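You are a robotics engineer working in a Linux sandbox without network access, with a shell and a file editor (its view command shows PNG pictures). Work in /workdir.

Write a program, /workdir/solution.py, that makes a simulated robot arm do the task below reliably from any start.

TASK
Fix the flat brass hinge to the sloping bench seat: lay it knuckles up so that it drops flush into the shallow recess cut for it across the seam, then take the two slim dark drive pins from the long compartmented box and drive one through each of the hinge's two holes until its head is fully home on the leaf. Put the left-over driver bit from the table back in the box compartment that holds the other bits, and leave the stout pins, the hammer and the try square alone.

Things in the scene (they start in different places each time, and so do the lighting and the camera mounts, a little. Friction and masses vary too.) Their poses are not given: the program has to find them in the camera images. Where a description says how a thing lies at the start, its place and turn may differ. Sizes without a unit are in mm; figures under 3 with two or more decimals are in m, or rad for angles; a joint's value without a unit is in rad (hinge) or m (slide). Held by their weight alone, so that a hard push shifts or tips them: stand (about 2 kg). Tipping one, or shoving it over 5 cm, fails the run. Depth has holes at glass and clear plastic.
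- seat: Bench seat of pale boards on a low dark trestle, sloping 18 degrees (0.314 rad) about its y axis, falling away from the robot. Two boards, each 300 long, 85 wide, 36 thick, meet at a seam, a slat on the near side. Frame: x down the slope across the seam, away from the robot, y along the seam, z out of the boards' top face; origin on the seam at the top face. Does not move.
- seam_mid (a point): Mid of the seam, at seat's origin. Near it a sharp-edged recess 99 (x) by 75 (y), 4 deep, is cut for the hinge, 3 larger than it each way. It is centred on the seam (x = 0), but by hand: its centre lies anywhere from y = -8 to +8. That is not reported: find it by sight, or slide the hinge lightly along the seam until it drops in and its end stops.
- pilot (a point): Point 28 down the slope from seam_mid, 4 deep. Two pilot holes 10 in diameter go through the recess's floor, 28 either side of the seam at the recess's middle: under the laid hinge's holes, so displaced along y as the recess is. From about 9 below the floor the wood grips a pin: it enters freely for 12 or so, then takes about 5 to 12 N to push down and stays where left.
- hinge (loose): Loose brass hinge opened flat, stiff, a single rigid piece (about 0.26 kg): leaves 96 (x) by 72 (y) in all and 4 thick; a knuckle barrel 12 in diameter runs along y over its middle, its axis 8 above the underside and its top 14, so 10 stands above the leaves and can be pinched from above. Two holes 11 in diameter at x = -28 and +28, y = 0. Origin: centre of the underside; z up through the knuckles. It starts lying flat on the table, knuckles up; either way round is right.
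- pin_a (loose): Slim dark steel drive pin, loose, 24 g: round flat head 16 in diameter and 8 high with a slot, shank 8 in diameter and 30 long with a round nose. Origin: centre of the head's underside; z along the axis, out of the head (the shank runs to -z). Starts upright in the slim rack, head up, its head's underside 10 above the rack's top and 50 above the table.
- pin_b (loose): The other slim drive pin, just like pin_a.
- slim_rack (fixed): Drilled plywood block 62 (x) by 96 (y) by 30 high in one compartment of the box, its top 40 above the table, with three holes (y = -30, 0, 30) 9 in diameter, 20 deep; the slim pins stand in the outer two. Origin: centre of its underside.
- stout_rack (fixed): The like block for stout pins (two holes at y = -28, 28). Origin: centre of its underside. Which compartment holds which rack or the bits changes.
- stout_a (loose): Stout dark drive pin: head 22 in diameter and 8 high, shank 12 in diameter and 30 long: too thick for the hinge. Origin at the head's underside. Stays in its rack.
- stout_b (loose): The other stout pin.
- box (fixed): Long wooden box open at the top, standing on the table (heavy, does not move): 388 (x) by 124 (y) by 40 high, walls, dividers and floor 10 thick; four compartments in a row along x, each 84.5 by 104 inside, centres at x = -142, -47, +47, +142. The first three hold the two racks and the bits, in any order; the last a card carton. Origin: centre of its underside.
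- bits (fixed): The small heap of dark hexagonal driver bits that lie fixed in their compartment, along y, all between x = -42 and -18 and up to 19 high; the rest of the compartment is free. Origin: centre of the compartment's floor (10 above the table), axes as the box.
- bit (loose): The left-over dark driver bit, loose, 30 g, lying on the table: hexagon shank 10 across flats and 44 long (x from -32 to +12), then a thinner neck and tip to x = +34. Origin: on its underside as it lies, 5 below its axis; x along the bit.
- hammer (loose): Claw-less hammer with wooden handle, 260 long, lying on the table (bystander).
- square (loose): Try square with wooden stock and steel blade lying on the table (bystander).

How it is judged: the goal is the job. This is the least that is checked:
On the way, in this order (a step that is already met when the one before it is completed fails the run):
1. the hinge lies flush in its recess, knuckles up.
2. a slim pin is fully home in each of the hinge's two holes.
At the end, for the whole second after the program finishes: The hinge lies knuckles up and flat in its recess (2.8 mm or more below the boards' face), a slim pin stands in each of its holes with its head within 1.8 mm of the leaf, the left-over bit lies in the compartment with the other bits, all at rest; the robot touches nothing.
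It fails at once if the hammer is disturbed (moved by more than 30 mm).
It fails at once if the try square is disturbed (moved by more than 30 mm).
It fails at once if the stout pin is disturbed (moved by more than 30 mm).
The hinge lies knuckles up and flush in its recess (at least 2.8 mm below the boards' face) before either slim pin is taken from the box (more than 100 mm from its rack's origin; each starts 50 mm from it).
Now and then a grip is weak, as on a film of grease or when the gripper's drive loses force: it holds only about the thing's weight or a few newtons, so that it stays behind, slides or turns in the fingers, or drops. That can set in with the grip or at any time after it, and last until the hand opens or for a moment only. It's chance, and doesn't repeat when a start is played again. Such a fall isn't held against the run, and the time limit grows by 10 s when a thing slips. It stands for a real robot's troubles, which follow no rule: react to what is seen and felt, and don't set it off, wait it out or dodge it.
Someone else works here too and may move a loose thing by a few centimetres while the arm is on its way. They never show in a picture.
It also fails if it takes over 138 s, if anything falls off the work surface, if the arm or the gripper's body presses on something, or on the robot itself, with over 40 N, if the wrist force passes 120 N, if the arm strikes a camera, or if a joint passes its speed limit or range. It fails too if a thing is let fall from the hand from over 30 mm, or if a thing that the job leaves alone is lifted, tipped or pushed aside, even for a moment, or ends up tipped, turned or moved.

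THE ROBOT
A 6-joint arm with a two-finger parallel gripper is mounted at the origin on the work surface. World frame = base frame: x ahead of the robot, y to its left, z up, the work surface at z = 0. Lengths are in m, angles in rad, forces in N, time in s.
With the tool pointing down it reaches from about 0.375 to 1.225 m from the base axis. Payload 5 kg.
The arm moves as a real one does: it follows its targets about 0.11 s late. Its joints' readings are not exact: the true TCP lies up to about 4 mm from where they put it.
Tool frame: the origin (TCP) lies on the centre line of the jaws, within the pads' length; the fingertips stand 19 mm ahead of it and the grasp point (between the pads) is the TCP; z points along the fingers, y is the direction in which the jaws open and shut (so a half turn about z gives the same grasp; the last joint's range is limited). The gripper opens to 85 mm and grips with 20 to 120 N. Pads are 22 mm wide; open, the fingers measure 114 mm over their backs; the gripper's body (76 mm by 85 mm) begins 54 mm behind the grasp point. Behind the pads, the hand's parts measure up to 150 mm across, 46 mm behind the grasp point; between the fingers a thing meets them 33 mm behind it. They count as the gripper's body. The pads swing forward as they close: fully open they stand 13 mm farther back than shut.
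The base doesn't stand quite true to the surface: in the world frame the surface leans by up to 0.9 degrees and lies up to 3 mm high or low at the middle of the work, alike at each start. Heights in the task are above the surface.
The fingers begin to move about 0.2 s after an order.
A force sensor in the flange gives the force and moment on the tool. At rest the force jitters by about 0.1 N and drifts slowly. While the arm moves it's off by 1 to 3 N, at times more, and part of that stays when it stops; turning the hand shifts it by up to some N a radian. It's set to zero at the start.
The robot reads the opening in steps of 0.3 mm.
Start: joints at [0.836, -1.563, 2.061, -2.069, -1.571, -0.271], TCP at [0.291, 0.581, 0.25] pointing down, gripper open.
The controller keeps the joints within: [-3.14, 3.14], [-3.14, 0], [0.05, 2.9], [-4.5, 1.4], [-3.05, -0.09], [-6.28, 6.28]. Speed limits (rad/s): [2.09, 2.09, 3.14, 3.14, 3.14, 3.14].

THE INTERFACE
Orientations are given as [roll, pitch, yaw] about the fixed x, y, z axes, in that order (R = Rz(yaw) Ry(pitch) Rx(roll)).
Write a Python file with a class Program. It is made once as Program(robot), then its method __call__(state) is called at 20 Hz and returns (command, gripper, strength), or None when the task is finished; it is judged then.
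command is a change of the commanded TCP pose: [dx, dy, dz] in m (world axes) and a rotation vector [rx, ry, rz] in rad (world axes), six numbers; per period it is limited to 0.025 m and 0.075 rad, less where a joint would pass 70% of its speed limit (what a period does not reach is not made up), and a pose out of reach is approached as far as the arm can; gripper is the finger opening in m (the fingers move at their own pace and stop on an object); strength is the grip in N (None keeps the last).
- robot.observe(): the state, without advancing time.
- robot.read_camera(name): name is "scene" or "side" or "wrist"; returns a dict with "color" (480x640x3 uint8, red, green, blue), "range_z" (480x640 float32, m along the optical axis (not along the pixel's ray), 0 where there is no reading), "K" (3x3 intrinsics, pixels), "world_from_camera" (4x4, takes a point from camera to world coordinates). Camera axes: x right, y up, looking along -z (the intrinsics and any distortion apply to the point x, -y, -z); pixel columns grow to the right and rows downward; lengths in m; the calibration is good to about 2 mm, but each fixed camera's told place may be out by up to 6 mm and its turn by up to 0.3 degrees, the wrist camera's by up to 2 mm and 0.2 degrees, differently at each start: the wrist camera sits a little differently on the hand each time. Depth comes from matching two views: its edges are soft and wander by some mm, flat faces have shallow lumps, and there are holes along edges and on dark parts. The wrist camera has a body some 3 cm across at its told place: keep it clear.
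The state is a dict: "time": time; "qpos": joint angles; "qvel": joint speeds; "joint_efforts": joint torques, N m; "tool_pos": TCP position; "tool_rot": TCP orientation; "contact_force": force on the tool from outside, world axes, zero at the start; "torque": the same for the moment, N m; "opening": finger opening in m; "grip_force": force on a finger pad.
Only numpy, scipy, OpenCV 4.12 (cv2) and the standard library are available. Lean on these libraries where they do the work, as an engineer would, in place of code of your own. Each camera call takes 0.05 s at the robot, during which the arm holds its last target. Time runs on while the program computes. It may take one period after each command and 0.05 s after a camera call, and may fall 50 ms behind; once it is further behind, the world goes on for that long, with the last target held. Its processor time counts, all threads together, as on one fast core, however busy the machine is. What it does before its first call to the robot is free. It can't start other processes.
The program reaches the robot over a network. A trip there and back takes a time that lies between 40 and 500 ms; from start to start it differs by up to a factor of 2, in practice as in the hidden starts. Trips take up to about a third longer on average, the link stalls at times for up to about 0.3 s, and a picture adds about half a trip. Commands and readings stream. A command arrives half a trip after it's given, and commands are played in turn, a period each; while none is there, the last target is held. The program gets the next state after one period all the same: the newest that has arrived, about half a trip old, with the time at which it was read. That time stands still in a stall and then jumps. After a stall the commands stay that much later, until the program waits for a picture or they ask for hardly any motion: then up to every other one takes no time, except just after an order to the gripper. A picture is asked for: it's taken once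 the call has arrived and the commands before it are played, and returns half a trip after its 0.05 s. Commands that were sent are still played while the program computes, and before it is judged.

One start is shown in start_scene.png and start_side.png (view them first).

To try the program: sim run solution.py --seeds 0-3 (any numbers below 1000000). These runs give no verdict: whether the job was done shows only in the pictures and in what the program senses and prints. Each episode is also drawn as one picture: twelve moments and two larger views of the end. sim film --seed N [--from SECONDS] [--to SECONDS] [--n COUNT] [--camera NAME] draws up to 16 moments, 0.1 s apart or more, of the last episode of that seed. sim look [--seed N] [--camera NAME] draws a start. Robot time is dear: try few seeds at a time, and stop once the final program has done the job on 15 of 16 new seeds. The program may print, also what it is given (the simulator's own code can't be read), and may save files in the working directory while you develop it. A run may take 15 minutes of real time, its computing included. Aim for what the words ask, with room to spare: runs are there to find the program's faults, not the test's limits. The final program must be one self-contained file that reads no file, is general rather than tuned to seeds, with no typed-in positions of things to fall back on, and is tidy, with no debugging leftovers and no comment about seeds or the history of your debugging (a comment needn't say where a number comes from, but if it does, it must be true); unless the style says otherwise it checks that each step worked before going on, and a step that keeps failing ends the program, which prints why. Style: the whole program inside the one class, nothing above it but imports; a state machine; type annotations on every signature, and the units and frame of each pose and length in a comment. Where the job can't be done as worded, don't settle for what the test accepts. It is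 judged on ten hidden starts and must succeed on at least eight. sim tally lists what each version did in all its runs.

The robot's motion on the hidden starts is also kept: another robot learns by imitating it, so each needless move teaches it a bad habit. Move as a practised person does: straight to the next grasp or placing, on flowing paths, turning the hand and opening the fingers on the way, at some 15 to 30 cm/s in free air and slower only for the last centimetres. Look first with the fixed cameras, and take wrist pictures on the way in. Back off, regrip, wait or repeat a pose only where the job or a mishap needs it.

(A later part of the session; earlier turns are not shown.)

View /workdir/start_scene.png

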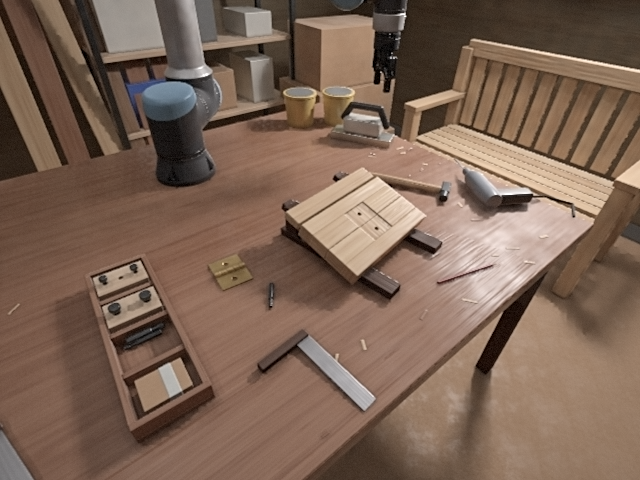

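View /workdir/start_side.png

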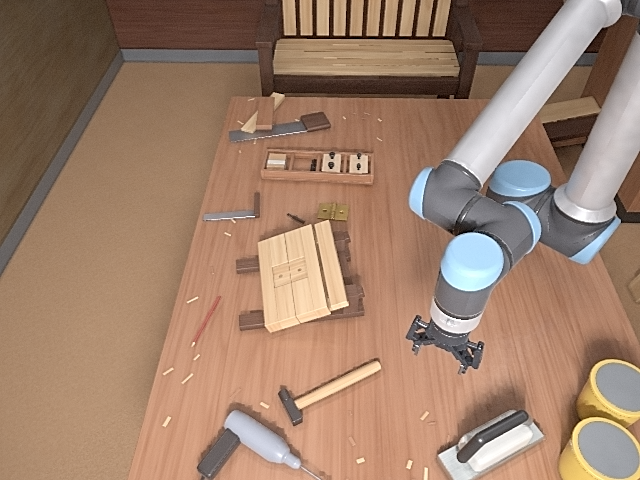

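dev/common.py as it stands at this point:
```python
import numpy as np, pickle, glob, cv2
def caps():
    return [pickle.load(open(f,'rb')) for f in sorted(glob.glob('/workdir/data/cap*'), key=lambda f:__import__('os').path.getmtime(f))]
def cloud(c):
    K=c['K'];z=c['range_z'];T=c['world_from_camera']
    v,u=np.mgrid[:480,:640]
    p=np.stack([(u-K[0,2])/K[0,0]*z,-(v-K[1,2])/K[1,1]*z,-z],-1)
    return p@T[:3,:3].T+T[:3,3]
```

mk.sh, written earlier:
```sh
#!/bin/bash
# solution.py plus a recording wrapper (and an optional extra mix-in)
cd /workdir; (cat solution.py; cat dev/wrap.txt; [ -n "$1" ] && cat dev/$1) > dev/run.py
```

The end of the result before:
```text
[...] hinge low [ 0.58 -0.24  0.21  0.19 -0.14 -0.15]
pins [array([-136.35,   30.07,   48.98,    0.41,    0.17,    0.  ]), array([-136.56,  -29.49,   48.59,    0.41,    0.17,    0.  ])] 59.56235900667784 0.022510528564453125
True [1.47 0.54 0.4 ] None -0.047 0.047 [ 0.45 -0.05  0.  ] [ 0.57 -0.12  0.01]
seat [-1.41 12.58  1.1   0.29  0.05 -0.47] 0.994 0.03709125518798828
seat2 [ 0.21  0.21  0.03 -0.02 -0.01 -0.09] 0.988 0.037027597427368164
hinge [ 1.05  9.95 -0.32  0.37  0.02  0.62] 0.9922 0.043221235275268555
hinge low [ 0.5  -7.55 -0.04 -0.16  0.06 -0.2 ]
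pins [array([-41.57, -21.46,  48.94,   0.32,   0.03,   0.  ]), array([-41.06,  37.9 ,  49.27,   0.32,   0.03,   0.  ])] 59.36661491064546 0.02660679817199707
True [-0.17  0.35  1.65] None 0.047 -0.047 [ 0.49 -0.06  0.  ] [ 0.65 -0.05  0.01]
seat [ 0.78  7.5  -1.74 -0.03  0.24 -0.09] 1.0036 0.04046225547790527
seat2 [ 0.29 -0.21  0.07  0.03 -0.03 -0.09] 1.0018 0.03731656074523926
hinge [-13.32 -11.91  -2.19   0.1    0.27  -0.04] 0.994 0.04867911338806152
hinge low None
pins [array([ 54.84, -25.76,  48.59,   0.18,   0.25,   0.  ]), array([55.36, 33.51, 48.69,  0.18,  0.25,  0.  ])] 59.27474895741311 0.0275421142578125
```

```bash
cd /workdir; dev/mk.sh; sim run dev/run.py --seeds 10-11
```

```text
seed 10: ran (30.69 s)
  peaks (forces smoothed over 0.04 s; joint_speed as a share of its limit): {'wrist_N': 9.43, 'joint_speed': 0.19}
  printed:
    8.6 s, pick hinge: the fingers did not close on the barrel.
    12.8 s, pick hinge: the fingers did not close on the barrel.
    16.8 s, pick hinge: the fingers did not close on the barrel.
    20.8 s, pick hinge: the fingers did not close on the barrel.
    24.9 s, pick hinge: the fingers did not close on the barrel.
    29.0 s, pick hinge: the fingers did not close on the barrel.
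    Giving up in 'pick hinge': the fingers did not close on the barrel.
    log 16799_6947
seed 11: ran (32.19 s)
  peaks (forces smoothed over 0.04 s; joint_speed as a share of its limit): {'wrist_N': 9.75, 'joint_speed': 0.24}
  printed:
    8.8 s, pick hinge: the fingers did not close on the barrel.
    12.9 s, pick hinge: the fingers did not close on the barrel.
    17.1 s, pick hinge: the fingers did not close on the barrel.
    21.7 s, pick hinge: the fingers did not close on the barrel.
    26.2 s, pick hinge: the fingers did not close on the barrel.
    30.4 s, pick hinge: the fingers did not close on the barrel.
    Giving up in 'pick hinge': the fingers did not close on the barrel.
    log 16799_6948
seed 10 drawn, picture: /workdir/pics/film_14_10.png
seed 11 drawn, picture: /workdir/pics/film_14_11.png
2 run
```

```bash
cd /workdir/dev; cat > tr.py <<'E'
from common import *
import sys
np.set_printoptions(precision=1,suppress=True,linewidth=200)
pics,log=pickle.load(open(glob.glob(f'../data/run_*{sys.argv[1]}*')[0],'rb'))
a,b=float(sys.argv[2]),float(sys.argv[3]);n=int(sys.argv[4]) if len(sys.argv)>4 else 1
for name,s,g,j,d,f0 in log[::n]:
    if a<=s['time']<=b: print(name,'%.2f'%s['time'],g[:3,3]*1e3,s['tool_pos']*1e3,s['contact_force']-f0,'jaw %.0f %.1f gf %.1f d %.2f'%(j*1e3,s['opening']*1e3,s['grip_force'],d))
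E
python3 tr.py 6947 5 9 2
```

View /workdir/pics/film_14_10.png

```text
pick hinge 5.06 [521.5 -53.4  93.3] [496.7  16.  137.9] [ 6.  -0.2  0.1] jaw 36 35.9 gf 0.0 d 0.60
pick hinge 5.14 [521.5 -53.6  91.6] [503.5  -2.5 131.9] [ 2.8 -0.6 -0.6] jaw 36 35.9 gf 0.0 d 0.65
pick hinge 5.24 [521.5 -53.7  90.7] [508.3 -16.5 126.5] [ 5.7 -0.8 -0.2] jaw 36 35.9 gf 0.0 d 0.65
pick hinge 5.35 [521.5 -53.7  90.7] [511.8 -26.1 121.9] [5.8 1.  0.1] jaw 36 35.9 gf 0.0 d 0.65
pick hinge 6.20 [521.5 -53.9  89.9] [521.5 -53.7  90.7] [0. 0. 0.] jaw 36 35.9 gf 0.0 d 0.65
pick hinge 6.31 [521.4 -55.5  83.8] [521.5 -53.7  90.7] [-0.  -0.1 -0. ] jaw 36 35.9 gf 0.0 d 0.65
pick hinge 6.41 [521.3 -57.6  71.2] [521.5 -53.7  90.7] [0.1 0.2 0.3] jaw 36 35.9 gf 0.0 d 0.65
pick hinge 6.51 [521.2 -58.5  57.7] [521.5 -53.7  90.7] [ 0.2  0.1 -0.2] jaw 36 35.9 gf 0.0 d 0.65
pick hinge 6.61 [521.1 -58.6  47.4] [521.5 -53.7  90.7] [-0.   0.2  0.4] jaw 36 35.9 gf 0.0 d 0.65
pick hinge 6.71 [521.1 -58.6  39.7] [521.6 -53.9  89.9] [ 0.5 -0.1  0.8] jaw 36 35.9 gf 0.0 d 0.65
pick hinge 6.81 [521.  -58.7  33.9] [521.7 -55.   85.7] [0.2 0.1 1.6] jaw 36 35.9 gf 0.0 d 0.65
pick hinge 6.90 [521.  -58.7  29.6] [521.6 -56.6  78.1] [-0.6 -0.2  1.5] jaw 36 35.9 gf 0.0 d 0.65
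pick hinge 7.01 [521.  -58.8  26.3] [521.4 -58.1  64.8] [ 0.1 -0.  -0.3] jaw 36 35.9 gf 0.0 d 0.65
pick hinge 7.11 [520.9 -58.8  23.9] [521.2 -58.5  53.1] [-0.1 -0.2 -1.3] jaw 36 35.9 gf 0.0 d 0.65
pick hinge 7.17 [520.9 -58.8  23.2] [521.1 -58.5  47.5] [-0.  -0.7 -1.5] jaw 0 35.9 gf 0.0 d 0.65
pick hinge 7.27 [520.9 -58.8  23.2] [521.  -58.6  39.8] [ 0.  -1.3 -0. ] jaw 0 35.9 gf 0.0 d 0.65
pick hinge 7.40 [520.9 -58.8  23.2] [521.  -58.7  32.5] [-0.1  0.6  0.5] jaw 0 35.9 gf 0.0 d 0.65
pick hinge 7.51 [520.9 -58.8  23.2] [520.9 -58.7  28.2] [ 0.  -0.2  0.7] jaw 0 35.9 gf 0.0 d 0.65
pick hinge 7.59 [520.9 -58.8  23.2] [520.9 -58.7  25.7] [-0.4  0.3  0.3] jaw 0 35.9 gf 0.0 d 0.65
pick hinge 7.69 [520.9 -58.8  23.2] [520.9 -58.8  23.8] [ 0.2 -0.6 -0. ] jaw 0 35.9 gf 0.0 d 0.65
pick hinge 7.81 [520.9 -58.8  23.2] [520.9 -58.8  23.3] [0.3 0.1 0.1] jaw 0 35.9 gf 0.0 d 0.65
pick hinge 7.91 [520.9 -58.8  23.2] [520.9 -58.8  23.2] [ 0.2 -0.2  0.1] jaw 0 22.6 gf 0.0 d 0.65
pick hinge 8.00 [520.9 -58.8  23.2] [521.  -58.8  23.3] [-7.5  2.4 19.7] jaw 0 9.5 gf 52.2 d 0.65
pick hinge 8.10 [520.9 -58.8  23.2] [521.2 -58.9  23.4] [-1.5  0.5  7. ] jaw 0 8.7 gf 68.8 d 0.65
pick hinge 8.19 [520.9 -58.8  23.2] [521.2 -58.9  23.4] [-1.9  0.5  6.9] jaw 36 8.7 gf 68.8 d 0.65
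pick hinge 8.31 [520.9 -58.8  23.2] [521.  -58.8  23.3] [ 0.7 -0.6  0.7] jaw 36 10.9 gf 20.1 d 0.65
pick hinge 8.41 [520.9 -58.8  23.2] [521.  -58.8  23.3] [ 0.2 -0.3  1.3] jaw 36 10.9 gf 17.9 d 0.65
pick hinge 8.49 [520.9 -58.8  23.2] [521.  -58.8  23.3] [ 0.6 -0.3  1.2] jaw 36 10.9 gf 17.8 d 0.65
pick hinge 8.56 [520.9 -58.8  24. ] [521.  -58.8  23.3] [ 0.2 -0.4  1.6] jaw 36 10.9 gf 17.8 d 0.65
pick hinge 8.60 [521.  -58.7  30.5] [521.  -58.8  23.3] [ 0.4 -0.3  1.4] jaw 36 10.9 gf 17.8 d 0.65
pick hinge 8.70 [521.1 -58.6  43.5] [521.  -58.8  23.3] [ 0.4 -0.5  1.3] jaw 36 10.9 gf 17.8 d 0.65
pick hinge 8.91 [521.2 -58.4  60.9] [521.  -58.8  23.2] [-0.1 -0.5  0.3] jaw 36 16.9 gf 0.0 d 0.65
pick hinge 8.99 [521.3 -58.3  73.2] [521.  -58.8  23.2] [ 0.  -0.2  0.4] jaw 36 29.4 gf 0.0 d 0.65
```

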